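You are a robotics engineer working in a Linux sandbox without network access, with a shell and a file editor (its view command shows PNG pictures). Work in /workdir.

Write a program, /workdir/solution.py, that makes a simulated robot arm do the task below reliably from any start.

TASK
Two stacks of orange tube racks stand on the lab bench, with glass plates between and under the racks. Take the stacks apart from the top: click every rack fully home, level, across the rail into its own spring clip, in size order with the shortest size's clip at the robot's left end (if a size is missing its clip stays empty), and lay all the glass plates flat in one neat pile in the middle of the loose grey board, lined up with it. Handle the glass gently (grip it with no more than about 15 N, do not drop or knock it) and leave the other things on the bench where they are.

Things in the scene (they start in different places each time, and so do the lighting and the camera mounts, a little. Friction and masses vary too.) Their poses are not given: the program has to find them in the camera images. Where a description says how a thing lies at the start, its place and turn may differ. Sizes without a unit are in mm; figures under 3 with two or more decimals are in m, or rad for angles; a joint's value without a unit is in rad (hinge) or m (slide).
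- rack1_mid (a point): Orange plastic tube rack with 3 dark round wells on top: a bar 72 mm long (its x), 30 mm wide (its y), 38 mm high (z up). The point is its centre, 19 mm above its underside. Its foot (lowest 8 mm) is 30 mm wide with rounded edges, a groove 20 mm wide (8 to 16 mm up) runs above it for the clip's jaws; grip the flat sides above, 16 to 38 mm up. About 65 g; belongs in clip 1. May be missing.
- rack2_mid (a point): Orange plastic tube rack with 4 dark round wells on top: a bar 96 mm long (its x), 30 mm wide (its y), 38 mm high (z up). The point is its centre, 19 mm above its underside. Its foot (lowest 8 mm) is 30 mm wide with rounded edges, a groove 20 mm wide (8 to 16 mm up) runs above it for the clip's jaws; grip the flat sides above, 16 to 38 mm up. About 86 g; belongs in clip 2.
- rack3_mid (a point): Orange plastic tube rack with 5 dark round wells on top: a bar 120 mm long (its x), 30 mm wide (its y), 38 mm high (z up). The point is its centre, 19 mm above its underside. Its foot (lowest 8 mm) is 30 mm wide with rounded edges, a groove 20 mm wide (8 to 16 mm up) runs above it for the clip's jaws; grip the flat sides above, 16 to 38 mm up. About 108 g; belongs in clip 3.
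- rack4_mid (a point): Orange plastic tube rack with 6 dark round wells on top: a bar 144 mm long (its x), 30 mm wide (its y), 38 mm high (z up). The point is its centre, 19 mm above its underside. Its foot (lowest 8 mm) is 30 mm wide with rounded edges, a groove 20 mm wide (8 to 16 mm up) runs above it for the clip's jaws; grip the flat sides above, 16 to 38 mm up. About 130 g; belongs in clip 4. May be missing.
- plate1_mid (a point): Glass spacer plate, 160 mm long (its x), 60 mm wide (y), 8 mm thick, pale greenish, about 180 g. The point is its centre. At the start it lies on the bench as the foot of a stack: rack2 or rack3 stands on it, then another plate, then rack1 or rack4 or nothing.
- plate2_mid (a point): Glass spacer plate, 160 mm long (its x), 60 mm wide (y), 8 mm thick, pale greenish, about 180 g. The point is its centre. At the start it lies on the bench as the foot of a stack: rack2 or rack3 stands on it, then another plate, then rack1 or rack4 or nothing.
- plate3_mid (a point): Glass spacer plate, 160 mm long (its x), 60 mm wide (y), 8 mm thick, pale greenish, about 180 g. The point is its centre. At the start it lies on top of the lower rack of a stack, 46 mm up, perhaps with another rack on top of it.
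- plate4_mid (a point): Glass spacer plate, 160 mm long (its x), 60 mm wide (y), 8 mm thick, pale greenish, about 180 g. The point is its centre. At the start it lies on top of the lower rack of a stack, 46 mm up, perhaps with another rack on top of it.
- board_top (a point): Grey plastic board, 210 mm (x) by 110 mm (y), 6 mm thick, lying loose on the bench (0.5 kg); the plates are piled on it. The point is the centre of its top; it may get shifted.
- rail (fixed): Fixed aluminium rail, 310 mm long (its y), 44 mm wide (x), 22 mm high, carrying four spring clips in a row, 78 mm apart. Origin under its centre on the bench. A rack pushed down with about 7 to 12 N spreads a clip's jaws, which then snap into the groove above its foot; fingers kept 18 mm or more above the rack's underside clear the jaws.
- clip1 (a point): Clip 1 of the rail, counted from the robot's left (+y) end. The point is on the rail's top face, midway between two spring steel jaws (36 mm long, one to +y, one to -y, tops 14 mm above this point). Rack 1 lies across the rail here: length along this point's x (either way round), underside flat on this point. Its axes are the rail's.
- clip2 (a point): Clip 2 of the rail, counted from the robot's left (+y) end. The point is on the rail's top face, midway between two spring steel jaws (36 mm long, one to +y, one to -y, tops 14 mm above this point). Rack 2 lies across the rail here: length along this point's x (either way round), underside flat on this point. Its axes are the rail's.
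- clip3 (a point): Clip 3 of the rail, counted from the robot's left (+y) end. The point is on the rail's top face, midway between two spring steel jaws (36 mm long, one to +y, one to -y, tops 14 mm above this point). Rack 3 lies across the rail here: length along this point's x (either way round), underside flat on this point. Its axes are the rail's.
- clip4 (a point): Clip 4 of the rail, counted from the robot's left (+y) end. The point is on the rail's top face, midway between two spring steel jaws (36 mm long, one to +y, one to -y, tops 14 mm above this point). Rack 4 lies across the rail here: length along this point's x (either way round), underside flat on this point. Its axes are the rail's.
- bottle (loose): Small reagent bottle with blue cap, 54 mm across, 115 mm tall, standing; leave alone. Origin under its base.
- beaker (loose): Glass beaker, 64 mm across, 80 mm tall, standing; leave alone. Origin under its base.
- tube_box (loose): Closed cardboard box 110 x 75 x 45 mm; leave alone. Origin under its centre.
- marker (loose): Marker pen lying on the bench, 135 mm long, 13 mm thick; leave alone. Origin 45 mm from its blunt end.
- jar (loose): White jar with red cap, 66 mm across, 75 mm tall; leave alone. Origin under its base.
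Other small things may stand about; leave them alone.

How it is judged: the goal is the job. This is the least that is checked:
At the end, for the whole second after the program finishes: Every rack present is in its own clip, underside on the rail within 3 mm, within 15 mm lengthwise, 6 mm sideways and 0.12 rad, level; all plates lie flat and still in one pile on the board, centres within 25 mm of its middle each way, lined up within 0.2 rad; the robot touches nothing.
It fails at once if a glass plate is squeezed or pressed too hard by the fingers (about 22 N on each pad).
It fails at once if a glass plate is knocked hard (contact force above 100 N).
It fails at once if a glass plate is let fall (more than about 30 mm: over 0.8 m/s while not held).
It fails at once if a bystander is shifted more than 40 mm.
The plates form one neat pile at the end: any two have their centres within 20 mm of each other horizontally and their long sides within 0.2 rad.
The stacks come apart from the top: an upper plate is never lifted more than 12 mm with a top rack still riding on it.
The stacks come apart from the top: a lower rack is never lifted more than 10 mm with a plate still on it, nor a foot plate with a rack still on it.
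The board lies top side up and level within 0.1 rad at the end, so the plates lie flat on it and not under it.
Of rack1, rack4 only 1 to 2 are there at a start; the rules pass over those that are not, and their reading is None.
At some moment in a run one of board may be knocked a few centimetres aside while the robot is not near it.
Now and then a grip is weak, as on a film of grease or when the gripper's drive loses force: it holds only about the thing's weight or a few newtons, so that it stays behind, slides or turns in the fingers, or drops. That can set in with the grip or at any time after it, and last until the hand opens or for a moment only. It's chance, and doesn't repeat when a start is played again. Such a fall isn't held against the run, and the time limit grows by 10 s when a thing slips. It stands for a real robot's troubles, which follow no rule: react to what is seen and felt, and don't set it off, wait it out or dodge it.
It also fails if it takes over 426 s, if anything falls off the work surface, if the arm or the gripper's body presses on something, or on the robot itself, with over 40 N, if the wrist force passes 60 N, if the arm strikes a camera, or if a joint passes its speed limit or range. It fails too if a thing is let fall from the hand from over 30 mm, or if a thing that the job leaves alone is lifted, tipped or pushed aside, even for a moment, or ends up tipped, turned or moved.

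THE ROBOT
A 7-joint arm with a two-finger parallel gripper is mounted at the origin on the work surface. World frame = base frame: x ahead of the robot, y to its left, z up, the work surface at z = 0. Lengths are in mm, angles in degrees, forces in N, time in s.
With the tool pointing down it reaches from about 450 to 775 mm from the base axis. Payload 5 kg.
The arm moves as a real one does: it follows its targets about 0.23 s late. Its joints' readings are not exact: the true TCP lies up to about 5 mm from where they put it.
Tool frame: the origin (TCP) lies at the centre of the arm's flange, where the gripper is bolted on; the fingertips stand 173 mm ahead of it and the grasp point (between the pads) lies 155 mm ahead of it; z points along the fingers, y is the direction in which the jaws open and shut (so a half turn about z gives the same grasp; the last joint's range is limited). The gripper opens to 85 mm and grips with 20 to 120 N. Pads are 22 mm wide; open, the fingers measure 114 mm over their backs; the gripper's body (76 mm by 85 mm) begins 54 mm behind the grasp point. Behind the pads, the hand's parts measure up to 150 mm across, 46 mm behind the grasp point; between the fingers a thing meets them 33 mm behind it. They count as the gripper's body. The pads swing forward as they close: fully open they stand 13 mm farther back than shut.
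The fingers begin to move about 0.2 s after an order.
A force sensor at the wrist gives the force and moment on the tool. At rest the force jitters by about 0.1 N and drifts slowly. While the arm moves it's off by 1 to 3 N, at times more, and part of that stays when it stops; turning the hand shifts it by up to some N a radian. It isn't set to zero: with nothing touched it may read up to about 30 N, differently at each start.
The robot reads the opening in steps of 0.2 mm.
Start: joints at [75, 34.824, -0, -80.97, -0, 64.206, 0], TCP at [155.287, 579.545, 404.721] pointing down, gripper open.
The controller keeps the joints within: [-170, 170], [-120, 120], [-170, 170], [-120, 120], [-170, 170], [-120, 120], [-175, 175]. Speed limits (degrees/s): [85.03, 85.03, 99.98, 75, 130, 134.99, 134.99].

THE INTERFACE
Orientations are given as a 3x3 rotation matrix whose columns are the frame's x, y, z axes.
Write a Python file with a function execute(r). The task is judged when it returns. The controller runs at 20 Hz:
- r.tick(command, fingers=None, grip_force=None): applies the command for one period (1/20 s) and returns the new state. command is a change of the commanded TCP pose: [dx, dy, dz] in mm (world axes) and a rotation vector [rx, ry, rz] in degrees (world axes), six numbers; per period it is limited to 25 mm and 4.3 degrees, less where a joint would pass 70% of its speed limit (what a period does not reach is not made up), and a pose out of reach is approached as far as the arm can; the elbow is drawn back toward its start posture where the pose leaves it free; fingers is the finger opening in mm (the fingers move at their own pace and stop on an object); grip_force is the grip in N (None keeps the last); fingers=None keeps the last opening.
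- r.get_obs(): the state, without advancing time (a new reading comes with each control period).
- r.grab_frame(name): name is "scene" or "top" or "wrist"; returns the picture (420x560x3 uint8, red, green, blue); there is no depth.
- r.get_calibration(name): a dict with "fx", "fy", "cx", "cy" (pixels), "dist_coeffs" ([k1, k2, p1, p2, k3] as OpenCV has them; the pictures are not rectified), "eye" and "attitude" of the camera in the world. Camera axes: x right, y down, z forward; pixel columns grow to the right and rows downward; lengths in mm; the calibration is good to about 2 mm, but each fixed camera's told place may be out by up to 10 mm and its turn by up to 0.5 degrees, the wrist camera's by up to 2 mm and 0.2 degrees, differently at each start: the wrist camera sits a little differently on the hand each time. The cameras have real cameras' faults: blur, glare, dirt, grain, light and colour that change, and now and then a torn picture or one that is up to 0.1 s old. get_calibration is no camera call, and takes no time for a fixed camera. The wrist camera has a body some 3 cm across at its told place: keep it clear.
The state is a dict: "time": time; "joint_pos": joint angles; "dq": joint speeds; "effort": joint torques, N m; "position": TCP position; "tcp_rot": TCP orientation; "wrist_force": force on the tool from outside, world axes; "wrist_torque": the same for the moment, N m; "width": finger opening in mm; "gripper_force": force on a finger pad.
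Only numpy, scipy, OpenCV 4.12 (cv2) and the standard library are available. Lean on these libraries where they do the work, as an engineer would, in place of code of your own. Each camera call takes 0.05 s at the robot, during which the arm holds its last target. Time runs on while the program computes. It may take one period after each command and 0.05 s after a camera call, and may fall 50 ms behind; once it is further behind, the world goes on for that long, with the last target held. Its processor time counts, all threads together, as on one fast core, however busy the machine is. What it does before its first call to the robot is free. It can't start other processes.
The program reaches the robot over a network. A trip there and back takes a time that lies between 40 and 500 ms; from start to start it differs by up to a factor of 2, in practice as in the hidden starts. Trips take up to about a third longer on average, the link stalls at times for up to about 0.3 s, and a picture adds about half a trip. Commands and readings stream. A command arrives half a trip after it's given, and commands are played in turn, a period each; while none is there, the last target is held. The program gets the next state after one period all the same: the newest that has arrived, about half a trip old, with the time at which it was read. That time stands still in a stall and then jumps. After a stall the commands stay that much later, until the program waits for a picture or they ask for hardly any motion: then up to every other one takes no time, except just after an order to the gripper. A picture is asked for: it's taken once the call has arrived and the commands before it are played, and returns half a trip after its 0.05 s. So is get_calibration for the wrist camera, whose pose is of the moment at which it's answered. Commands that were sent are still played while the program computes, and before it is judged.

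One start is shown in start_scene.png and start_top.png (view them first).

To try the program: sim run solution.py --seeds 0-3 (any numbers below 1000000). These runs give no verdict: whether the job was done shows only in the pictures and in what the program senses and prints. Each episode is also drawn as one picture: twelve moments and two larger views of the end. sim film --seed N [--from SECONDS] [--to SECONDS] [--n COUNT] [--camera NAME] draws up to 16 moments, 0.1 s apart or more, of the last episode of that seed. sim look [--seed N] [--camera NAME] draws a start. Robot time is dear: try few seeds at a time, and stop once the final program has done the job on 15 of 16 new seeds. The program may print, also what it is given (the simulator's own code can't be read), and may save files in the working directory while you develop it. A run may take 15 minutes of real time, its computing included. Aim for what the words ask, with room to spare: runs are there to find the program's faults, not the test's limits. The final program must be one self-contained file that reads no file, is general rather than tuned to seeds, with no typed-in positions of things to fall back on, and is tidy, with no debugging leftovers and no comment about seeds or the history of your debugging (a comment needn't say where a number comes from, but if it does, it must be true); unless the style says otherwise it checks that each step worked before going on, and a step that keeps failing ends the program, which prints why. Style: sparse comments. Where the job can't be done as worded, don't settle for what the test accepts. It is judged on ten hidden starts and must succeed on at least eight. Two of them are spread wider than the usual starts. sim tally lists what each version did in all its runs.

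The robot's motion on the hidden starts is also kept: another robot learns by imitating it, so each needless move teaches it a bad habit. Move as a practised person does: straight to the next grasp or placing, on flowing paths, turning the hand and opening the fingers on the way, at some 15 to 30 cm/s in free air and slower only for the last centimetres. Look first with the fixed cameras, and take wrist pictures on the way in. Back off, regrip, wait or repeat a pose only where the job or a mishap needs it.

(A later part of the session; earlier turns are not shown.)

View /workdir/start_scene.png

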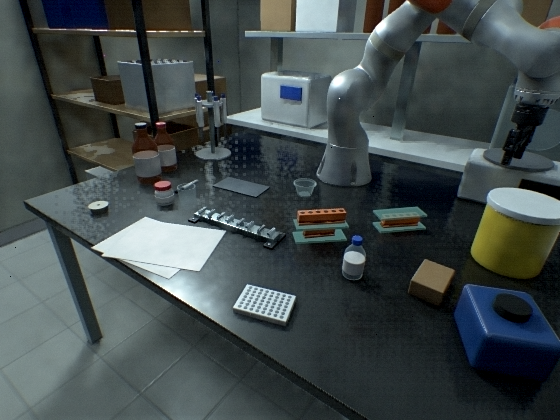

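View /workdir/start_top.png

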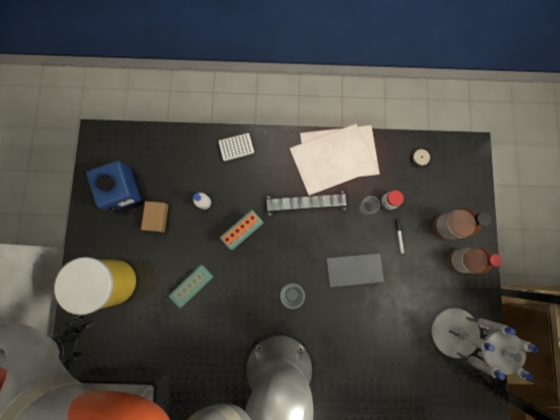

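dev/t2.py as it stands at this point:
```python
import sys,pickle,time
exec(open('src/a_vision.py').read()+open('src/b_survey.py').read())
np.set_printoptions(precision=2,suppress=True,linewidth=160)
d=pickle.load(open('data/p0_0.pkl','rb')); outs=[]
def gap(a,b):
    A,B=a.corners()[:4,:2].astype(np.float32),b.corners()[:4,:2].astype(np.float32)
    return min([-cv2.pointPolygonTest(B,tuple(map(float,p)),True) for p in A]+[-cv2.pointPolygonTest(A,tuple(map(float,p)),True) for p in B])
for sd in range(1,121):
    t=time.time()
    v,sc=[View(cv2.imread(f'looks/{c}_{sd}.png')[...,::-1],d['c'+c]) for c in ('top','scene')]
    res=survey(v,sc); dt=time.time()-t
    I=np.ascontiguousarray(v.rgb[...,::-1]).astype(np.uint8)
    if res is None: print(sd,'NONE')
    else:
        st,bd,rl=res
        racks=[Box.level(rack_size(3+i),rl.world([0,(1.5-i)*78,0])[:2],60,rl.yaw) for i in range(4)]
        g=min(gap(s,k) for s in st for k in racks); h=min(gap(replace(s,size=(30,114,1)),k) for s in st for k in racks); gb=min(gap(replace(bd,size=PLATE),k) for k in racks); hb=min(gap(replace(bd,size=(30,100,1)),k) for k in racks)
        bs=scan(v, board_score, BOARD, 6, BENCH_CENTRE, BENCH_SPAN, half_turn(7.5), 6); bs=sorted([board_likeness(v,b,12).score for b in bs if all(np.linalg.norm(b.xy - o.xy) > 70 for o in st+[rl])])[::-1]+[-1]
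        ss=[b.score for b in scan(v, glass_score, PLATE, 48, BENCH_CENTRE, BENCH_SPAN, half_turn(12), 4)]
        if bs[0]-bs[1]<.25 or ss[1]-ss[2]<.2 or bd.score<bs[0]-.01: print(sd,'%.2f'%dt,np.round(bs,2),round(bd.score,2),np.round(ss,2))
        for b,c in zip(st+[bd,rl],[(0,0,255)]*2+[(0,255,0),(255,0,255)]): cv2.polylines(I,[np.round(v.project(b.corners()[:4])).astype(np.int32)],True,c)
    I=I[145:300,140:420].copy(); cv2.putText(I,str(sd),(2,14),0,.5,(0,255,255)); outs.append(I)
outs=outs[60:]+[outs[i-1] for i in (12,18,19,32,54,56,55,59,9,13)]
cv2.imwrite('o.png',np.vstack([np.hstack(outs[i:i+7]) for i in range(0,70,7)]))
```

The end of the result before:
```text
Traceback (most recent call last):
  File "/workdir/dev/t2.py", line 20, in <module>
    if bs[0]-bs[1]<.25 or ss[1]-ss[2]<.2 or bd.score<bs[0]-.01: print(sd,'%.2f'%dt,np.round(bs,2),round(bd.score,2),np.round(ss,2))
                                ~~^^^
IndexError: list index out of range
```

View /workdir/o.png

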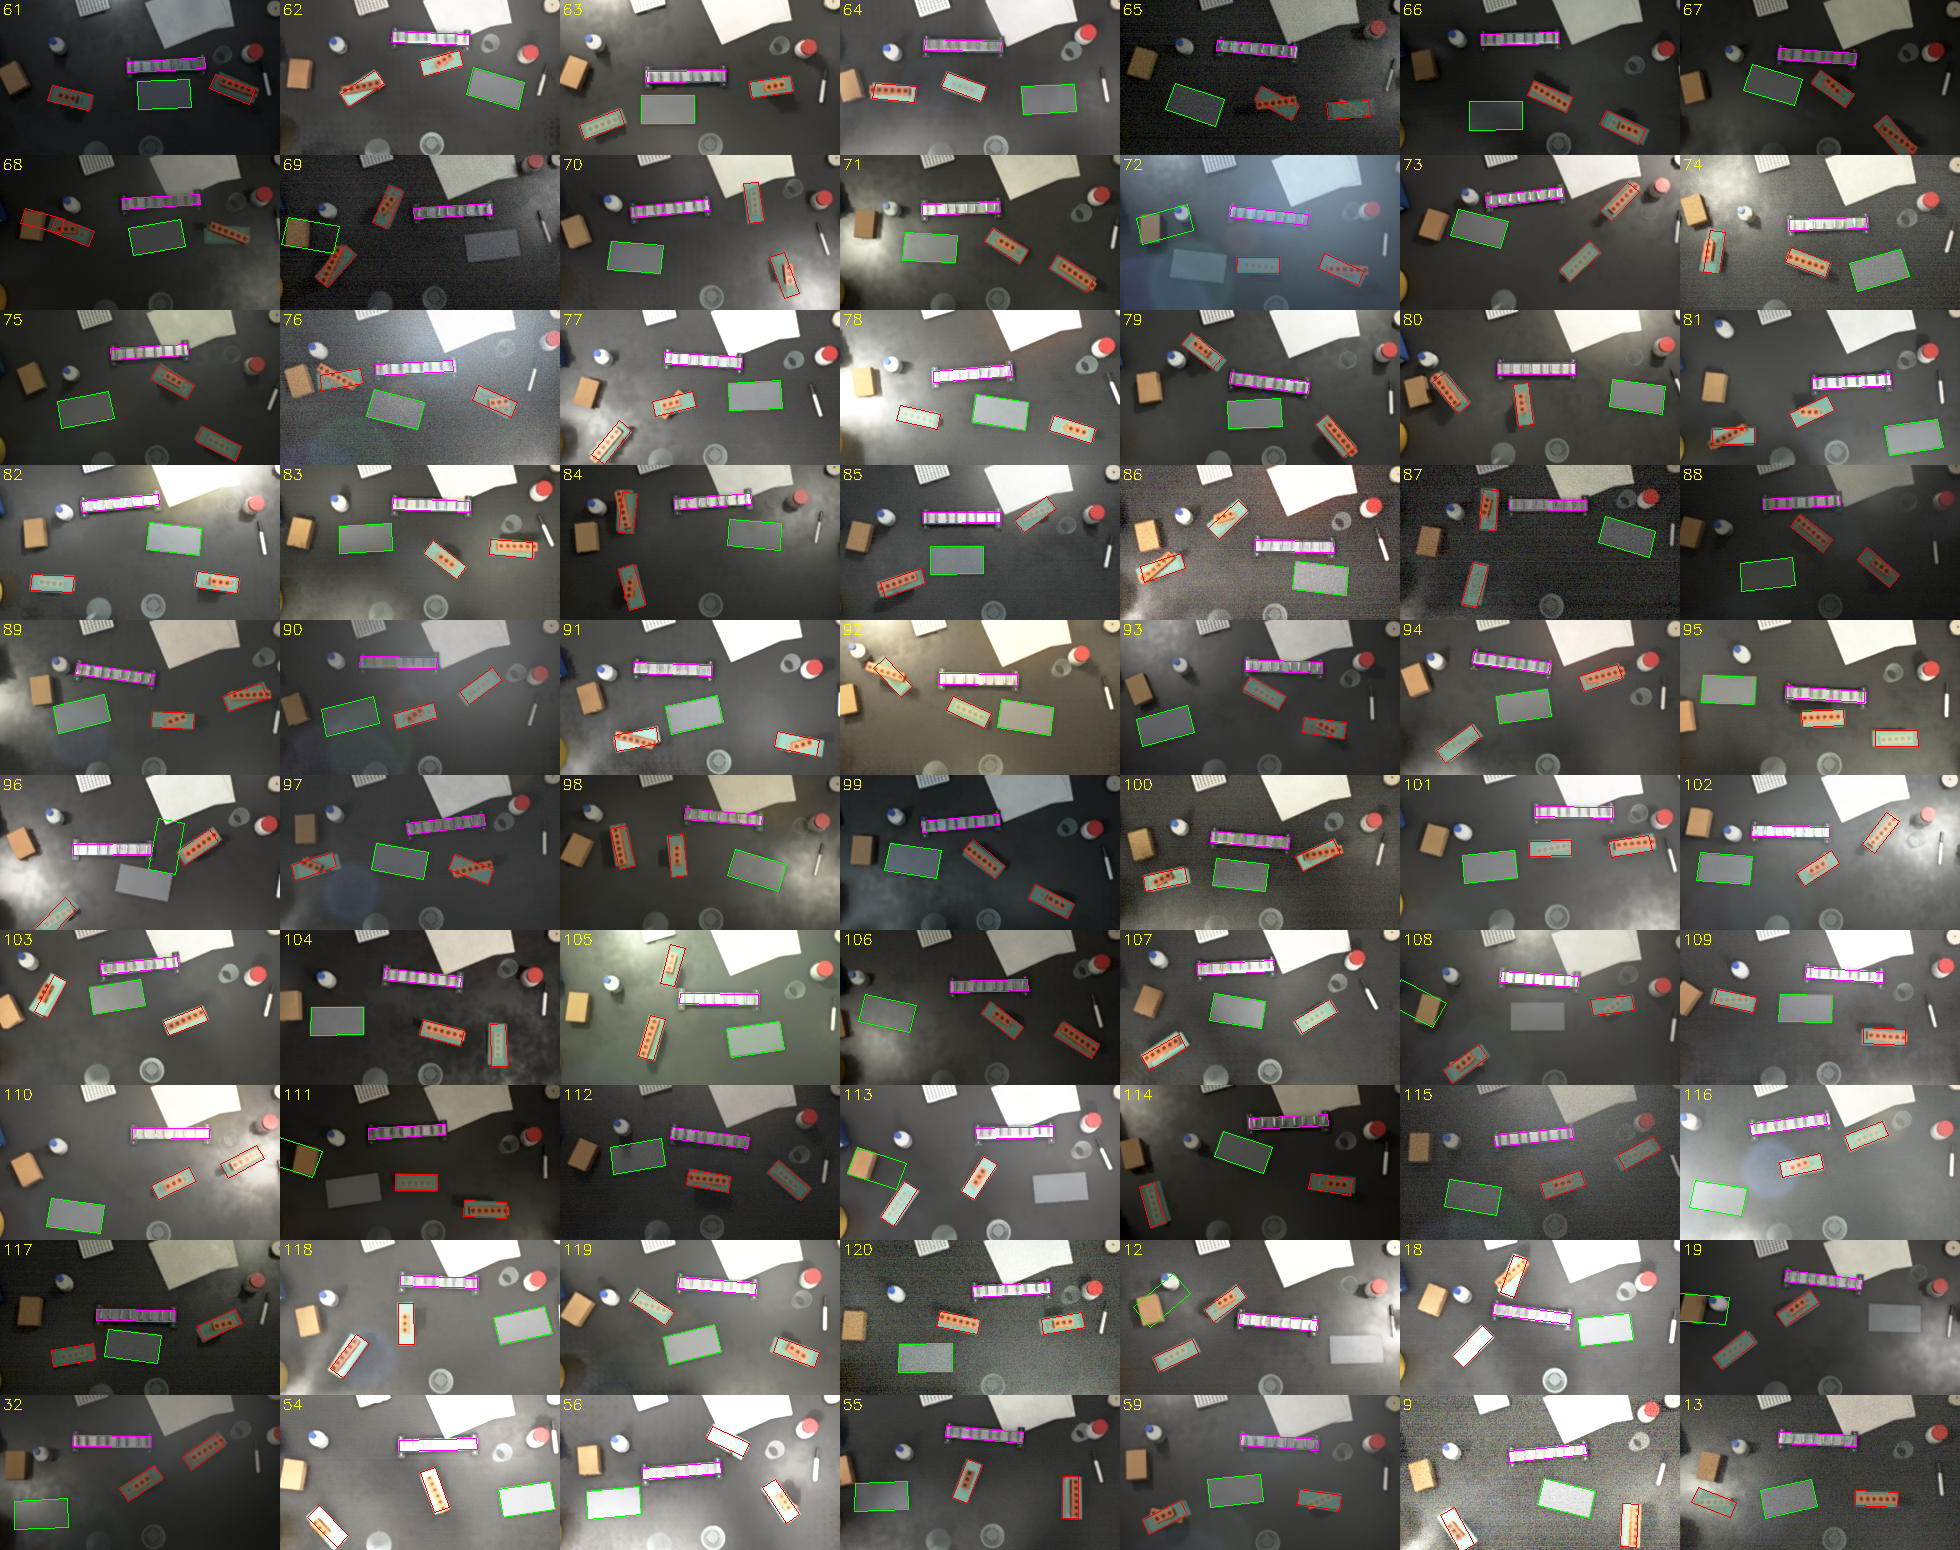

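```bash
cd /workdir; sed -i 's/half_turn(12), 4)\]$/half_turn(12), 4)]+[0,0]/' dev/t2.py; python dev/t2.py
```

```text
19 0.33 [ 0.6   0.4   0.33  0.24  0.07 -0.49 -1.  ] 0.6 [0.84 0.63 0.29 0.   0.  ]
28 0.33 [ 0.75  0.51  0.2   0.02 -0.07 -0.07 -1.  ] 0.75 [0.86 0.76 0.38 0.28 0.   0.  ]
52 0.35 [ 0.61  0.36  0.16  0.12 -0.17 -0.41 -1.  ] 0.61 [0.73 0.72 0.46 0.3  0.   0.  ]
68 0.37 [ 0.72  0.26  0.23  0.21 -0.36 -1.  ] 0.72 [0.7  0.59 0.5  0.21 0.   0.  ]
72 0.36 [ 0.34  0.23  0.19  0.19  0.03 -0.15 -1.  ] 0.34 [0.83 0.58 0.32 0.32 0.   0.  ]
84 0.35 [ 0.56  0.35  0.18  0.13  0.01 -0.36 -1.  ] 0.56 [0.79 0.66 0.   0.  ]
89 0.36 [ 0.66  0.51  0.19  0.18  0.16  0.11 -1.  ] 0.66 [0.88 0.72 0.31 0.   0.  ]
90 0.34 [ 0.42  0.23  0.21  0.19  0.09 -0.   -1.  ] 0.42 [0.74 0.72 0.29 0.25 0.   0.  ]
96 0.36 [ 0.75  0.33  0.32  0.03 -0.15 -0.15 -1.  ] 0.75 [0.66 0.59 0.4  0.29 0.   0.  ]
100 0.35 [ 0.66  0.28  0.25  0.05  0.01 -0.35 -1.  ] 0.66 [0.75 0.71 0.56 0.45 0.   0.  ]
106 0.37 [ 0.44  0.24  0.17  0.16 -0.11 -0.27 -1.  ] 0.44 [0.97 0.75 0.36 0.31 0.   0.  ]
109 0.36 [ 0.64  0.39  0.21  0.08  0.07 -0.2  -1.  ] 0.64 [0.68 0.65 0.42 0.26 0.   0.  ]
116 0.35 [ 0.44  0.38  0.21  0.18  0.15 -1.  ] 0.44 [0.89 0.86 0.25 0.22 0.   0.  ]
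117 0.33 [ 0.75  0.52 -0.02 -0.03 -0.2  -0.26 -1.  ] 0.75 [0.94 0.78 0.3  0.29 0.   0.  ]
```

View /workdir/o.png

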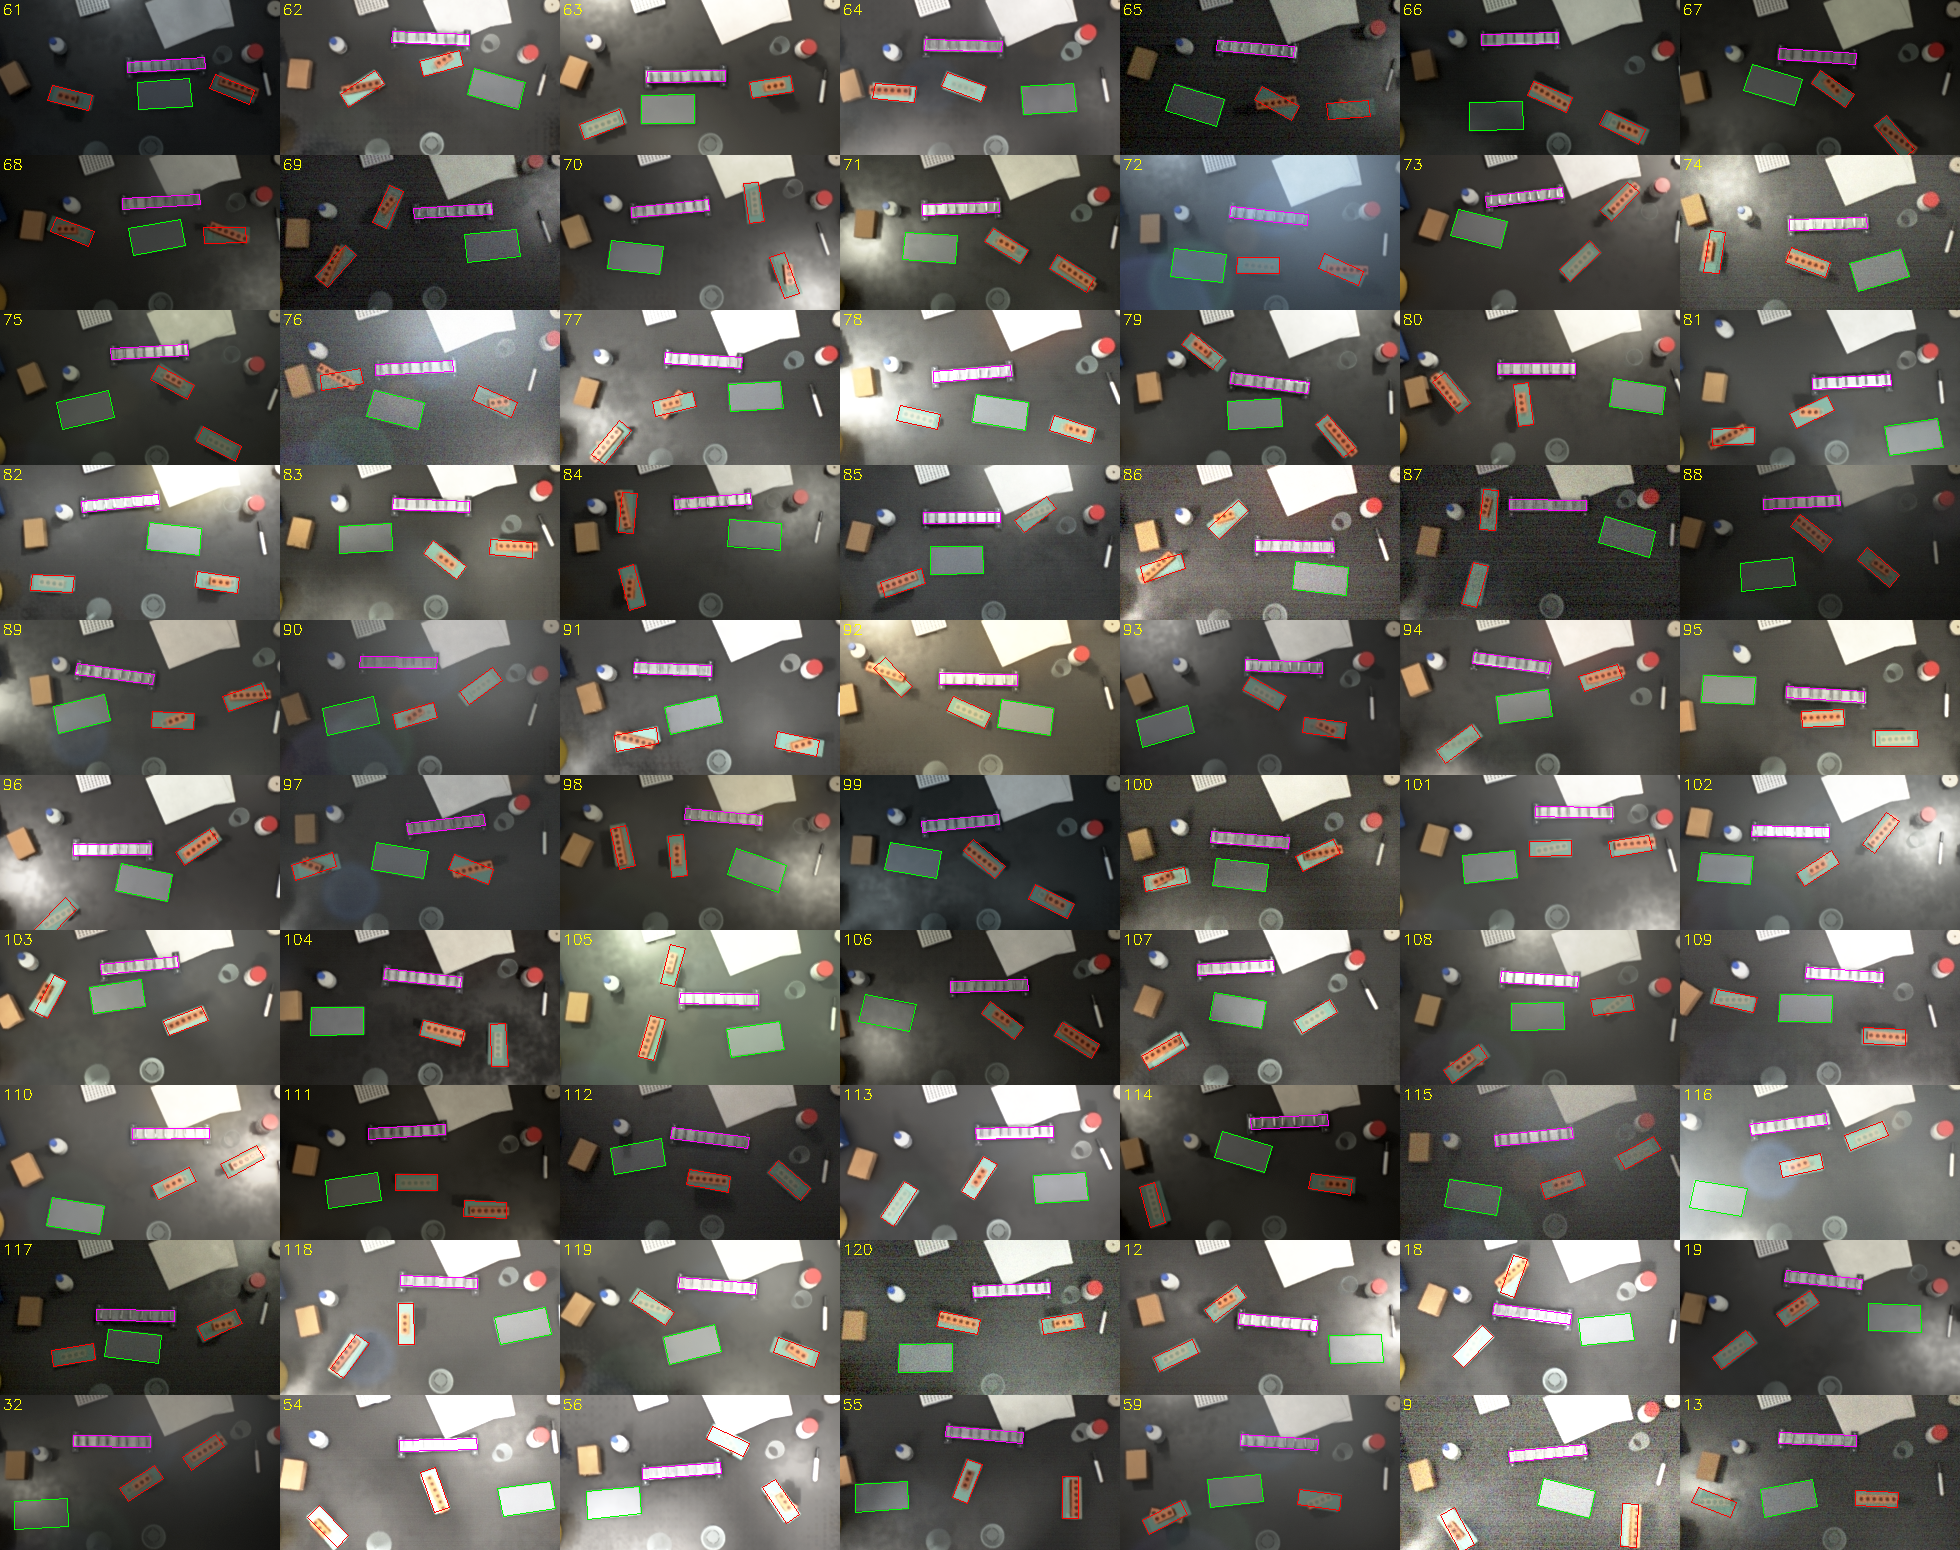

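```bash
cd /workdir; cat > src/c_arm.py <<'E'


# ---------------------------------------------------------------- arm

PERIOD = 0.05
TIP_REACH = 175.2       # flange to the shut fingertips, as felt
FAST, SLOW = 280.0, 70.0
CRUISE = 132.0          # height that clears the tallest thing on the bench
UP = np.array([0, 0, 1.0, 0, 0, 0])
FLIP = np.diag([1.0, -1.0, -1.0])


def tip_lift(opening):
    """How far the fingertips stand back from where they are when shut."""
    return 57.24 - np.sqrt(57.5 ** 2 - (opening / 2 - 5.5) ** 2)


def frame(pose):
    return Box((0, 0, 0), np.asarray(pose, float))


def flange(pose):
    rot = frame(pose).rot @ FLIP
    return pose[:3] - TIP_REACH * rot[:, 2], rot


def hand_boxes(pose, opening):
    """Fingers, their links and the palm of a hand whose shut fingertips are at pose."""
    hand, lift, y = frame(pose), tip_lift(opening), opening / 2
    parts = [(24, y, y + 15, lift), (30, y, y + 24, lift + 33), (40, y - 8, y + 33, lift + 45), (40, 0, y, 72)]
    return [Box((length, outer - inner, 85 - low), np.r_[hand.world([0, side * (inner + outer) / 2, 85]), pose[3:]])
            for length, inner, outer, low in parts for side in (1, -1)]


def clearance(movers, obstacles):
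    """The least gap, seen from above, between movers coming straight down and the obstacles they come level with."""
    least = np.inf
    for a in movers:
        for b in obstacles:
            pa, pb = a.corners(), b.corners()
            if pa[:, 2].min() < pb[:, 2].max() + 3:
                axes = np.hstack([turn(a.yaw), turn(b.yaw)])
                pa, pb = pa[:, :2] @ axes, pb[:, :2] @ axes
                least = min(least, np.maximum(pa.min(0) - pb.max(0), pb.min(0) - pa.max(0)).max())
    return least


def elbow_angle(pose):
    position, rot = flange(pose)
    span = np.linalg.norm(position - 126 * rot[:, 2] - [0, 0, 360])
    return np.arccos(np.clip((span ** 2 - 420 ** 2 - 400 ** 2) / (2 * 420 * 400), -1, 1))


def wrist_twist(xy, yaw):
    return abs(np.arctan2(xy[1], xy[0]) - yaw)


def within_reach(pose):
    radius = np.linalg.norm(pose[:2])
    return np.r_[pose[:2] * np.clip(radius, 418, 770) / radius, pose[2:]]


def path_length(a, b):
    return float(np.linalg.norm((b - a) * [1, 1, 1, 215, 215, 215]))


class Slip(Exception):
    """The thing is not, or may not be, where it should be; it is to be looked for near xy."""

    def __init__(self, what, xy):
        super().__init__(what)
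        self.xy = np.array(xy)


class Arm:
    """Streams fingertip poses (as in Box). Goals pass through a moving average that rounds corners and ramps speed."""

    def __init__(self, robot):
        self.robot = robot
        cal = robot.get_calibration("wrist")
        self.state = robot.get_obs()
        rot = self.state["tcp_rot"]
        self.camera = dict(cal, eye=rot.T @ (cal["eye"] - self.state["position"]), attitude=rot.T @ cal["attitude"])
        self.height_bias = 0.0
        self.window = np.hanning(10)[1:-1] / np.hanning(10).sum()
        self.sent = np.zeros(6)
        self.anchor()
        self.opening = self.state["width"]
        self.holding = False
        self.history = []

    def pose_in(self, state):
        rot = state["tcp_rot"]
        angles = Rotation.from_matrix(rot @ FLIP).as_euler("ZYX")
        angles[0] += 2 * np.pi * round((self.sent[3] - angles[0]) / (2 * np.pi))
        return np.r_[state["position"] + TIP_REACH * rot[:, 2], angles]

    def anchor(self):
        self.sent = self.pose_in(self.state)
        self.goals = [self.sent] * len(self.window)

    @property
    def goal(self):
        return self.goals[-1]

    def step(self, goal):
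        self.goals = self.goals[1:] + [goal]
        pose = self.window @ np.array(self.goals)
        (p0, r0), (p1, r1) = flange(self.sent), flange(pose)
        self.sent = pose
        command = np.r_[p1 - p0, Rotation.from_matrix(r1 @ r0.T).as_rotvec(degrees=True)]
        self.state = self.robot.tick(command, fingers=self.opening, grip_force=20)
        if not self.history or self.state["time"] > self.history[-1]["time"]:
            self.history.append(self.state)
        if self.holding and all(s["gripper_force"] < 0.3 for s in self.history[-3:]):
            self.holding = False
            raise Slip("slipped out of the fingers", self.pose_in(self.history[-3])[:2])

    def follow(self, poses, speed):
        poses = np.array([self.goal, *poses])
        spans = [max(path_length(a, b) / speed, abs(elbow_angle(a) - elbow_angle(b)) / 0.8, 1e-6) for a, b in zip(poses, poses[1:])]
        times = np.r_[0, np.cumsum(spans)]
        for t in np.linspace(0, times[-1], int(np.ceil(times[-1] / PERIOD)) + 1)[1:]:
            self.step(np.array([np.interp(t, times, column) for column in poses.T]))

    def travel(self, to, hang=0.0):
        """Arc over everything on the bench to a pose; hang is how far a load reaches below the fingertips."""
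        start = self.goal
        if path_length(start * [1, 1, 0, 1, 0, 0], to * [1, 1, 0, 1, 0, 0]) < 25:
            return self.follow([to], FAST)
        path = np.linspace(start, to, 25)
        radius = np.linalg.norm(path[:, :2], axis=1)
        ends = np.linspace(radius[0], radius[-1], 25)
        sag = (ends - radius).max()
        path[:, :2] *= ((radius + (ends - radius) * np.clip((450 - radius.min()) / max(sag, 1), 0, 1)) / radius)[:, None]
        done = np.linspace(0, path_length(start * [1, 1, 0, 1, 0, 0], to * [1, 1, 0, 1, 0, 0]), 25)
        arc = np.minimum(np.minimum(max(start[2], 98 + hang) + done, max(to[2], 70 + hang) + done[::-1]), CRUISE + hang)
        path[:, 2] = np.maximum(path[:, 2], arc)
        self.follow([*path, to], FAST)

    def hold(self, ticks):
        for _ in range(ticks):
            self.step(self.goal)

    def finish(self):
        while np.abs(self.goals[0] - self.goal).max() > 0:
            self.step(self.goal)

    def wait_for(self, condition, ticks=40):
        for _ in range(ticks):
            if condition():
                return True
            self.step(self.goal)
        return condition()

    def at_rest(self):
        return np.abs(self.state["dq"]).max() < 0.35

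    def push_up(self, since):
        """The upward force on the hand, counted from the given readings."""
        return self.state["wrist_force"][2] - np.median([s["wrist_force"][2] for s in since])

    def look(self):
        """Come to rest and take a wrist picture, with the hand masked out."""
        self.finish()
        self.hold(5)
        for _ in range(4):
            picture = self.robot.grab_frame("wrist")
            self.state = self.robot.get_obs()
            if np.abs(self.state["dq"]).max() < 1.0:
                break
        pose = self.pose_in(self.state)
        if self.at_rest() and path_length(pose, self.sent) > 1.5:
            self.anchor()
        position, rot = flange(pose - UP * self.height_bias)
        view = View(picture, dict(self.camera, eye=position + rot @ self.camera["eye"], attitude=rot @ self.camera["attitude"]))
        for part in hand_boxes(pose - UP * self.height_bias, min(self.state["width"], 85)):
            view.hide(part.corners(1.5))
        return view
E
cat > src/d_job.py <<'E'


# ---------------------------------------------------------------- the job

PLATE_BITE, RACK_BITE = 5.0, 13.0   # how far the fingertips reach below a thing's top
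PLATE_SQUEEZE = 0.68                # the pads give about 15 N per mm of squeeze
UPPER_PLATE_TOP = 2 * PLATE[2] + RACK_H
LEVEL = (5, 5, 5, 0.1, 0, 0)
TILTED = (8, 8, 10, 0.15, 0.3, 0.3)
ATTEMPTS = 5


def is_plate(thing):
    return thing.size == PLATE


def name(thing):
    return "a plate" if is_plate(thing) else f"rack {well_count(thing) - 2}"


def moved(box, by):
    return replace(box, pose=box.pose + np.r_[by, np.zeros(6 - len(by))])


def offset_in(box, other):
    """Where other lies in box's frame, as x, y and the turn between their long sides."""
    return np.r_[box.local(other.pose[:3])[:2], nearest_half_turn(other.yaw - box.yaw, 0)]


def roomiest(options, room, enough=6.0):
    """The first option with enough room, or else the one with the most."""
    return max(options, key=lambda option: min(room(option), enough))


class Job:
    def __init__(self, robot):
        self.robot = robot
        for _ in range(3):
            found = survey(self.fixed_view("top"), self.fixed_view("scene"))
            if found:
                break
        else:
            raise Failure("the stacks, the board and the rail were not all found")
        self.stacks, self.board, self.rail = found
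        self.arm = Arm(robot)
        self.rail_measured = False
        self.seated, self.pile, self.biases = {}, [], []
        self.grip = np.zeros(3)

    def fixed_view(self, camera):
        return View(self.robot.grab_frame(camera), self.robot.get_calibration(camera))

    def run(self):
        # A stack close to the rail goes first, before racks in the clips hem it in.
        all_seats = [self.seat(wells) for wells in range(3, 7)]
        self.stacks.sort(key=lambda s: (min(clearance([moved(s, [0, 0, -54])] + hand_boxes(s.pose * [1, 1, 0, 1, 1, 1], 72), all_seats), 30),
                                        np.linalg.norm(s.xy - self.arm.goal[:2])))
        while self.stacks:
            self.take_apart()
        self.check_pile()
        self.arm.finish()

    def take_apart(self):
        rack, plate = self.survey_stack()
        if rack:
            self.stow(rack)
            plate = self.locate(plate)
        self.stacks[0] = moved(plate, [0, 0, -PLATE[2]])
        self.stow(plate)
        rack = self.locate(Box.level(rack_size(4), plate.xy, PLATE[2] + RACK_H, plate.yaw))
        self.stacks.pop(0)
        self.stow(rack)
        self.stow(self.locate(Box.level(PLATE, (plate.xy + rack.xy) / 2, PLATE[2], plate.yaw)))

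    def stow(self, thing):
        for _ in range(ATTEMPTS):
            try:
                self.pick(thing)
                return self.lay(thing) if is_plate(thing) else self.click(thing)
            except Slip as slip:
                print(f"{name(thing)} {slip}")
                thing = self.recover(thing, slip.xy)
                if self.accept(thing):
                    return
        raise Failure(f"{name(thing)} could not be put in its place in {ATTEMPTS} attempts")

    # ------------------------------------------------------------ looking

    def obstacles(self):
        jaws = Box.level(RAIL[:2] + (36,), self.rail.xy, 36, self.rail.yaw)
        return [jaws, *self.seated.values(), *self.pile[-1:]]

    def hand_yaw(self, thing):
        """Of the two ways round to grasp a thing, the one with less turning there and on to its place."""
        def cost(yaw):
            onward = nearest_half_turn(self.board.yaw, yaw) if is_plate(thing) else self.rail.yaw
            return abs(yaw - self.arm.goal[3]) + abs(onward - yaw) + 20 * max(wrist_twist(thing.xy, yaw) - 2.3, 0)
        return min(nearest_half_turn(thing.yaw, 0) + np.pi * np.array([-1, 0, 1]), key=cost)

    def look_at(self, thing, height=0.0, back=12.0):
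        yaw = self.hand_yaw(thing)
        height = max(height, 122, thing.top + 70)
        self.arm.travel(within_reach(np.r_[thing.xy - turn(yaw)[:, 0] * back, height, yaw, 0, 0]))
        return self.arm.look()

    def see_plate(self, view, guess, reach, swing):
        plate = fit_slab(view, find_outline(view, guess, reach, swing), LEVEL)
        glassy = view.mean_on(np.maximum(view.green, view.orange), plate) > 0.15 or view.mean_on(view.bright, plate) > np.log(235)
        return plate if plate.score > 0.6 and glassy and abs(plate.top - guess.top) < 8 else None

    def see_racks(self, view, centre, top, reach):
        racks = [fit_rack(view, rack, (5, 5, 10, 0.1, 0, 0)) for rack in find_racks(view, centre, top, reach)]
        return [rack for rack in racks if rack.score > 0.6]

    def survey_stack(self):
        """The top rack, if any, and the upper plate of the next stack. The plate's known height sets the camera's."""
        stack = self.stacks[0]
        for attempt in range(3):
            self.arm.opening = 76
            view = self.look_at(stack, 150 + 25 * attempt)
            racks = [r for r in self.see_racks(view, stack.xy, UPPER_PLATE_TOP + RACK_H, 75) if r.top > UPPER_PLATE_TOP + 20]
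            for rack in racks:
                view.hide(rack.corners(2))
            plate = self.see_plate(view, stack, 32, 0.45)
            if plate and all(well_count(r) in (3, 6) for r in racks):
                break
        else:
            raise Failure("the top of a stack could not be made out")
        self.arm.height_bias += plate.top - UPPER_PLATE_TOP
        self.stacks[0] = plate = Box.level(PLATE, plate.xy, UPPER_PLATE_TOP, plate.yaw)
        if not self.seated and not self.pile:
            # The top camera misplaces all things by much the same amount.
            self.rail, self.board, self.stacks[1] = (moved(b, plate.xy - stack.xy) for b in (self.rail, self.board, self.stacks[1]))
        return (Box.level(racks[0].size, racks[0].xy, UPPER_PLATE_TOP + RACK_H, racks[0].yaw) if racks else None), plate

    def locate(self, guess):
        """The next thing down in a stack, seen from above."""
        for attempt in range(2):
            view = self.look_at(guess, 160 * attempt)
            for rack in self.seated.values():
                view.hide(rack.corners(2))
            if is_plate(guess):
                thing = self.see_plate(view, guess, 35, 0.7 if guess.top < 20 else 0.15)
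            else:
                racks = self.see_racks(view, guess.xy, guess.top, 70)
                thing = next((r for r in racks if well_count(r) in (4, 5) and well_count(r) not in self.seated), None)
            if thing and abs(thing.top - guess.top) < 5:
                return Box.level(thing.size, thing.xy, guess.top, thing.yaw)
        return self.recover(guess, guess.xy)

    def recover(self, thing, xy):
        raise Failure("no recovery yet")

    def accept(self, thing):
        return False

    def check_pile(self):
        self.arm.opening = 76
        view = self.look_at(self.pile[-1], 130)
        print(self.see_plate(view, self.pile[-1], 30, 0.2), self.pile[-1])

    # ------------------------------------------------------------ handling

    def pick(self, thing):
        arm, plate = self.arm, is_plate(thing)
        width, bite = thing.size[1], PLATE_BITE if plate else RACK_BITE
        yaw = nearest_half_turn(thing.yaw, arm.goal[3])
        if wrist_twist(thing.xy, yaw) > 2.9:
            yaw = nearest_half_turn(yaw, np.arctan2(thing.xy[1], thing.xy[0]))
        way = np.cos(yaw - thing.yaw)
        thing = replace(thing, pose=np.r_[thing.pose[:3], yaw, way * thing.pose[4:]])

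        def grasp(along):
            return np.r_[thing.world([along, 0, -bite - tip_lift(width)]), thing.pose[3:]]

        options = [(along, width + spare) for along in (0, 8, -8, 16, -16, 24, -24) for spare in (16, 10)]
        along, arm.opening = roomiest(options, lambda o: clearance(hand_boxes(grasp(o[0]), o[1]), self.obstacles()))
        pose, axis = grasp(along), np.r_[thing.rot[:, 2], 0, 0, 0]
        arm.follow([pose + axis * (bite + 16)], 0.8 * FAST)
        arm.follow([pose], SLOW)
        arm.finish()
        self.close_on(thing)
        self.grip = np.array([-along, 0, bite + tip_lift(width)])

        # A plate that lies under the end of a seated rack is drawn out before it is lifted.
        away = self.rail.rot[:2, 0] * np.sign(self.rail.local(thing.pose[:3])[0])
        slide = roomiest(np.arange(0, 45, 4.0), lambda d: clearance([moved(thing, away * d)], self.seated.values()), 3.0)
        if slide and thing.top < RAIL[2]:
            arm.follow([pose + 4 * UP, pose + 4 * UP + np.r_[away * slide, 0, 0, 0, 0]], SLOW)
        arm.follow([arm.goal + 6 * axis], SLOW)

    def close_on(self, thing):
        arm, width = self.arm, thing.size[1]
        for arm.opening in ([width + 4, width + 2, width + 1, width, width - PLATE_SQUEEZE] if is_plate(thing) else [width + 2, width - 8]):
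            arm.hold(1)
        firm = 5.0 if is_plate(thing) else 12.0
        if not arm.wait_for(lambda: arm.state["gripper_force"] > firm and abs(arm.state["width"] - width) < 2, 28):
            raise Slip("was not gripped firmly", thing.xy)
        arm.holding = True

    def hand_for(self, place, yaw):
        """The hand pose that puts the held thing at place."""
        return np.r_[place.xy - turn(yaw) @ self.grip[:2], place.top - self.grip[2], yaw, 0, 0]

    def held(self, thing):
        """Where the held thing should now appear to the wrist camera."""
        hand = frame(self.arm.goal - UP * self.arm.height_bias)
        return Box(thing.size, np.r_[hand.world(self.grip), hand.pose[3:]])

    def set_down(self, pose, speed, firm, depths):
        """Come down on pose, pressing on by depths until the support bears with the force firm.
        Returns how far above pose that force was met, or None."""
        arm = self.arm
        arm.follow([pose], speed)
        free = arm.history[-6:]
        for depth in depths:
            arm.follow([pose - UP * depth], speed)
            arm.finish()
            arm.wait_for(lambda: arm.push_up(free) > firm or arm.at_rest() and arm.pose_in(arm.state)[2] < arm.goal[2] + 0.8)
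            if arm.push_up(free) > firm:
                return arm.pose_in(arm.state)[2] - pose[2]
        return None

    def let_go(self, opening):
        self.arm.holding, self.arm.opening = False, opening
        self.arm.hold(4)
        self.arm.follow([self.arm.goal + 22 * UP], 0.7 * FAST)

    def seat(self, wells, along=0.0):
        return Box.level(rack_size(wells), self.rail.world([along, (4.5 - wells) * CLIP_PITCH, 0])[:2], RAIL[2] + RACK_H, self.rail.yaw)

    def measure_rail(self, rack):
        """Rail and held rack in one picture, so that the camera's own offset drops out."""
        for attempt in range(3):
            inward = self.rail.world([0, 0.75 * (4.5 - well_count(rack)) * CLIP_PITCH / (1 + attempt), 0])
            self.arm.travel(within_reach(np.r_[inward[:2], 125 + 30 * attempt, self.rail.yaw, 0, 0]), RACK_H - RACK_BITE)
            view, expected = self.arm.look(), self.held(rack)
            in_hand = fit_rack(view, expected, (5, 3, 4, 0.02, 0.05, 0), ranges=(12, 6, 3))
            view.hide(expected.corners(3))
            for other in self.seated.values():
                view.hide(other.corners(3))
            rail = find_outline(view, self.rail, 30, 0.07)
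            rail = fit_edges(view, rail, *rim_points(rail, view.eye, False), (5, 5, 1, 0.05, 0, 0))
            if rail.score > 0.6:
                sideways = offset_in(expected, in_hand)[1] if in_hand.score > 0.6 else 0.0
                self.rail = Box.level(RAIL, rail.world([0, -np.clip(sideways, -3, 3), 0])[:2], RAIL[2], rail.yaw)
                self.rail_measured = True
                return
        raise Failure("the rail could not be made out")

    def click(self, rack):
        arm, wells = self.arm, well_count(rack)
        if not self.rail_measured:
            self.measure_rail(rack)
        seat = roomiest([self.seat(wells, along) for along in (0, 3, -3, 6, -6, 9, -9, 12, -12)], lambda s: clearance([s], self.stacks), 4.0)
        if clearance([seat], self.stacks) < 0:
            raise Failure(f"a stack stands in the way of {name(rack)}'s clip")
        pose = self.hand_for(seat, self.rail.yaw)
        arm.travel(pose + 50 * UP, RACK_H - RACK_BITE)
        arm.follow([pose + 24 * UP], 0.6 * FAST)
        met = self.set_down(pose, 40.0, 18.0, (1.2, 2.4, 3.6, 4.8))
        self.let_go(RACK_W + 16)
        if met is None or met > 3:
            self.rail_measured = False
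            raise Slip("did not click home", seat.xy)
        self.seated[wells] = seat

    def pile_place(self):
        top = BOARD[2] + PLATE[2] * (len(self.pile) + 1)
        if self.pile:
            return Box.level(PLATE, self.pile[-1].xy, top, self.pile[-1].yaw)
        racks = [self.seat(wells) for wells in range(3, 7)]
        places = [Box.level(PLATE, self.board.world([0, y, 0])[:2], top, self.board.yaw) for y in (0, 4, -4, 8, -8, 12, -12)]
        return roomiest(places, lambda p: clearance([p, *hand_boxes(p.pose - 2 * UP, 68)[:2]], racks), 4.0)

    def lay(self, plate):
        arm, place = self.arm, self.pile_place()
        yaw = min(nearest_half_turn(place.yaw, arm.goal[3]) + np.pi * np.array([-1, 0, 1]),
                  key=lambda y: abs(y - arm.goal[3]) + 20 * max(wrist_twist(place.xy, y) - 2.7, 0))
        arm.travel(within_reach(self.hand_for(place, yaw) + UP * (76 - place.top + max(place.top - 20, 0))))
        view, expected = arm.look(), self.held(plate)
        in_hand = fit_slab(view, expected, (6, 3, 3, 0.01, 0, 0), ranges=(14, 6, 3))
        if in_hand.score > 0.6:
            self.grip[:2] += offset_in(expected, in_hand)[:2]
        view.hide(self.held(plate).corners(2))
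        for rack in self.seated.values():
            view.hide(rack.corners(2))
        board = fit_slab(view, find_outline(view, self.board, 60, 0.3), (5, 5, 1, 0.05, 0, 0))
        print("board", board, offset_in(self.board, board), "held", in_hand.score, self.grip, in_hand.top - expected.top)
        if self.pile:
            x, y, twist = offset_in(self.board, self.pile[-1])
            self.pile[-1] = Box.level(PLATE, board.world([x, y, 0])[:2], self.pile[-1].top, board.yaw + twist)
        self.board = Box.level(BOARD, board.xy, BOARD[2], board.yaw)
        place = self.pile_place()
        pose = self.hand_for(place, nearest_half_turn(place.yaw, yaw))
        arm.follow([pose + 14 * UP], 0.7 * FAST)
        met = self.set_down(pose, 40.0, 3.0, (0.3, 1.0, 1.7))
        print("laid", met)
        self.let_go(PLATE[1] + 9)
        self.pile.append(place)


def execute(r):
    try:
        Job(r).run()
    except Failure as failure:
        print(f"Stopped: {failure}.")
E
cat > dev/tail.py <<'E'


import pickle, os, zlib, traceback
np.set_printoptions(precision=2, suppress=True, linewidth=170)
_execute = execute
REC = dict(views=[], ticks=[], events=[])
def _save():
    pickle.dump(REC, open(REC['name'], 'wb'))
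class _R:
    def __init__(s, r): s.r = r
    def __getattr__(s, n): return getattr(s.r, n)
    def tick(s, c, **k):
        o = s.r.tick(c, **k); REC['ticks'].append((REC['arm'].sent.copy() if 'arm' in REC else None, k.get('fingers'), o)); return o
def _wrap(cls, n, show):
    f = getattr(cls, n)
    def g(self, *a, **k):
        t = len(REC['ticks']); t0 = _now()
        try:
            out = f(self, *a, **k)
        finally:
            REC['events'].append((n, t, len(REC['ticks'])))
        if show: show(self, a, out, t, t0)
        return out
    setattr(cls, n, g)
def _now(): return REC['ticks'][-1][2]['time'] if REC['ticks'] else 0
_vi = View.__init__
def _v(self, p, cal):
    _vi(self, p, cal); REC['views'].append(dict(pic=p, cal=cal, t=_now(), fits=[])); self.rec = REC['views'][-1]; self.rec['clear'] = self.clear
View.__init__ = _v
_fe = fit_edges
def fit_edges(view, box, *a, **k):
    out = _fe(view, box, *a, **k); view.rec['fits'].append((out.size, out.pose, out.score)); return out
_ai = Arm.__init__
def _a(self, r):
    _ai(self, r); _ARM.append(self)
Arm.__init__ = _a
_ARM = []
def _tick(s, c, **k):
    o = s.r.tick(c, **k); REC['ticks'].append((_ARM[0].sent.copy(), k.get('fingers'), o, _ARM[0].pose_in(o))); return o
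_R.tick = _tick
def _sd(self, a, out, t, t0):
    T = REC['ticks'][t:]; f0 = T[0][2]['wrist_force']
    print('  %.1f set_down met %s cmd %.1f F %s pad %.1f' % (_now(), None if out is None else round(out, 2), self.arm.goal[2] - a[0][2], T[-1][2]['wrist_force'] - f0, T[-1][2]['gripper_force']))
_wrap(Job, 'set_down', _sd)
_wrap(Job, 'close_on', lambda s, a, o, t, t0: print('%.1f grip %s %s w %.1f pad %.1f dF %s bias %.1f' % (_now(), name(a[0]), a[0].pose, s.arm.state['width'], s.arm.state['gripper_force'], s.arm.state['wrist_force'] - REC['ticks'][t][2]['wrist_force'], s.arm.height_bias)))
_wrap(Job, 'recover', lambda s, a, o, t, t0: print('%.1f recovered' % _now(), o))
def execute(r):
    REC['name'] = 'rec/%08x.pkl' % zlib.crc32(np.asarray(r.get_calibration('top')['eye']).tobytes()); print(REC['name'])
    try:
        _execute(_R(r))
    finally:
        for v in REC['views']: v['clear'] = np.packbits(v['clear'] > 0)
        _save()
E
cat > dev/build.sh <<'E'
cd /workdir; mkdir -p rec; cat src/a_vision.py src/b_survey.py src/c_arm.py src/d_job.py > solution.py; cat solution.py dev/tail.py > dev/run.py
E
cat > dev/show.py <<'E'
import sys,pickle; sys.path.insert(0,'/workdir')
from solution import *
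R=pickle.load(open(sys.argv[1],'rb')); V=R['views']
idx=[int(a) for a in sys.argv[2:]] or range(2,len(V)); out=[]
for i in idx:
    d=V[i]; v=View(d['pic'],d['cal']); I=np.ascontiguousarray(np.clip(v.rgb[...,::-1],0,255)).astype(np.uint8)
    m=np.unpackbits(d['clear']).reshape(420,560); cv2.drawContours(I,cv2.findContours(m,cv2.RETR_LIST,cv2.CHAIN_APPROX_SIMPLE)[0],-1,(0,200,200),1)
    for k,(s,p,sc) in enumerate(d['fits']):
        cv2.polylines(I,[np.round(np.clip(v.project(Box(s,p).corners()[:4]),-2000,2000)*16).astype(np.int32)],True,(0,0,255) if sc>.6 else (255,0,255),1,cv2.LINE_AA,4)
        cv2.putText(I,'%d z%.1f s%.2f'%(s[0],p[2],sc),(8,44+k*18),0,.55,(0,255,0),1,cv2.LINE_AA)
    cv2.putText(I,'%d t=%.1f'%(i,d['t']),(8,24),0,.6,(0,255,255),2); out.append(I)
c=4 if len(out)>9 else 3
while len(out)%c: out.append(out[0]*0)
M=np.vstack([np.hstack(out[i:i+c]) for i in range(0,len(out),c)])
if c==4: M=cv2.resize(M,None,fx=.85,fy=.85,interpolation=cv2.INTER_AREA)
cv2.imwrite('o.png',M)
E
sh dev/build.sh; sim run dev/run.py --seeds 4
```

```text
seed 4: ran (87.02 s, 1.36 s of it while the program computed)
  peaks (forces smoothed over 0.04 s; joint_speed as a share of its limit): {'wrist_N': 54.11, 'joint_speed': 0.47}
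  printed:
    rec/cbbe6701.pkl
    8.3 grip rack 1 [494.2  296.49  92.     2.63  -0.    -0.  ] w 29.4 pad 23.3 dF [-2.42 -1.82 21.9 ] bias 0.2
      15.5 set_down met 0.63 cmd -1.2 F [-4.71 -0.55 24.56] pad 23.2
    20.7 grip a plate [489.87 300.62  54.    -0.58  -0.    -0.  ] w 59.8 pad 5.9 dF [-0.68 -0.46  6.54] bias 0.2
    board Box(size=(210.0, 110.0, 6.0), pose=array([ 436.64, -328.41,    6.17,    1.57,    0.  ,    0.  ]), score=1.0) [-17.06   2.87   0.  ] held 1.0 [ 0.62  1.16 10.22] 8.41247430508544
      27.8 set_down met 0.15 cmd -0.3 F [-1.19  0.66  8.12] pad 13.0
    laid 0.1504531743792512
    34.7 grip rack 2 [489.04 307.74  46.    -0.51  -0.    -0.  ] w 29.4 pad 19.8 dF [0.6  0.59 3.54] bias 0.2
      38.8 set_down met 0.24 cmd -1.2 F [-7.08 -0.26 29.9 ] pad 23.8
    44.7 grip a plate [491.69 303.43   8.    -0.54  -0.    -0.  ] w 59.8 pad 6.0 dF [-1.33  0.35  9.69] bias 0.2
    board Box(size=(210.0, 110.0, 6.0), pose=array([ 436.23, -328.27,    6.33,    1.57,    0.  ,    0.  ]), score=1.0) [0.13 0.41 0.  ] held 1.0 [ 1.43 -0.6  10.22] -0.5108382924857153
      52.1 set_down met 0.24 cmd -0.3 F [-2.05  1.43 12.37] pad 13.2
    laid 0.24024418456927776
    58.0 grip a plate [471.58  31.03  54.    -1.18  -0.    -0.  ] w 59.5 pad 11.7 dF [-1.37  0.2   9.43] bias 0.0
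    board Box(size=(210.0, 110.0, 6.0), pose=array([ 436.19, -329.98,    5.92,    1.57,    0.  ,    0.  ]), score=1.0) [-1.71  0.03 -0.  ] held 0.7647058823529411 [ 1.68  2.72 10.22] 2.5897166787664787
      63.1 set_down met 0.56 cmd -0.3 F [-2.2   1.59 14.62] pad 13.1
    laid 0.5572038200365768
    68.8 grip rack 3 [473.75  25.87  46.    -1.19   0.     0.  ] w 29.4 pad 21.7 dF [-3.67  0.15 18.88] bias 0.0
      72.4 set_down met 0.81 cmd -1.2 F [-6.39 -0.56 24.38] pad 23.1
    78.0 grip a plate [470.29  28.88   8.    -1.2   -0.    -0.  ] w 59.5 pad 11.7 dF [-2.43 -0.89 11.27] bias 0.0
    board Box(size=(210.0, 110.0, 6.0), pose=array([ 436.19, -330.14,    6.01,    1.57,    0.  ,    0.  ]), score=1.0) [-0.16  0.    0.  ] held 0.967741935483871 [-0.63 -1.23 10.22] 13.224622226512452
      83.2 set_down met 0.71 cmd -0.3 F [-1.16  0.64  7.25] pad 12.5
    laid 0.7114037689510582
    Box(size=(160.0, 60.0, 8.0), pose=array([ 436.31, -330.2 ,   42.27,    1.57,    0.  ,    0.  ]), score=0.631578947368421) Box(size=(160.0, 60.0, 8.0), pose=array([ 436.19, -330.14,   38.  ,    1.57,    0.  ,    0.  ]), score=0.0)
seed 4 drawn, picture: /workdir/pics/film_8_4.png
1 run
```

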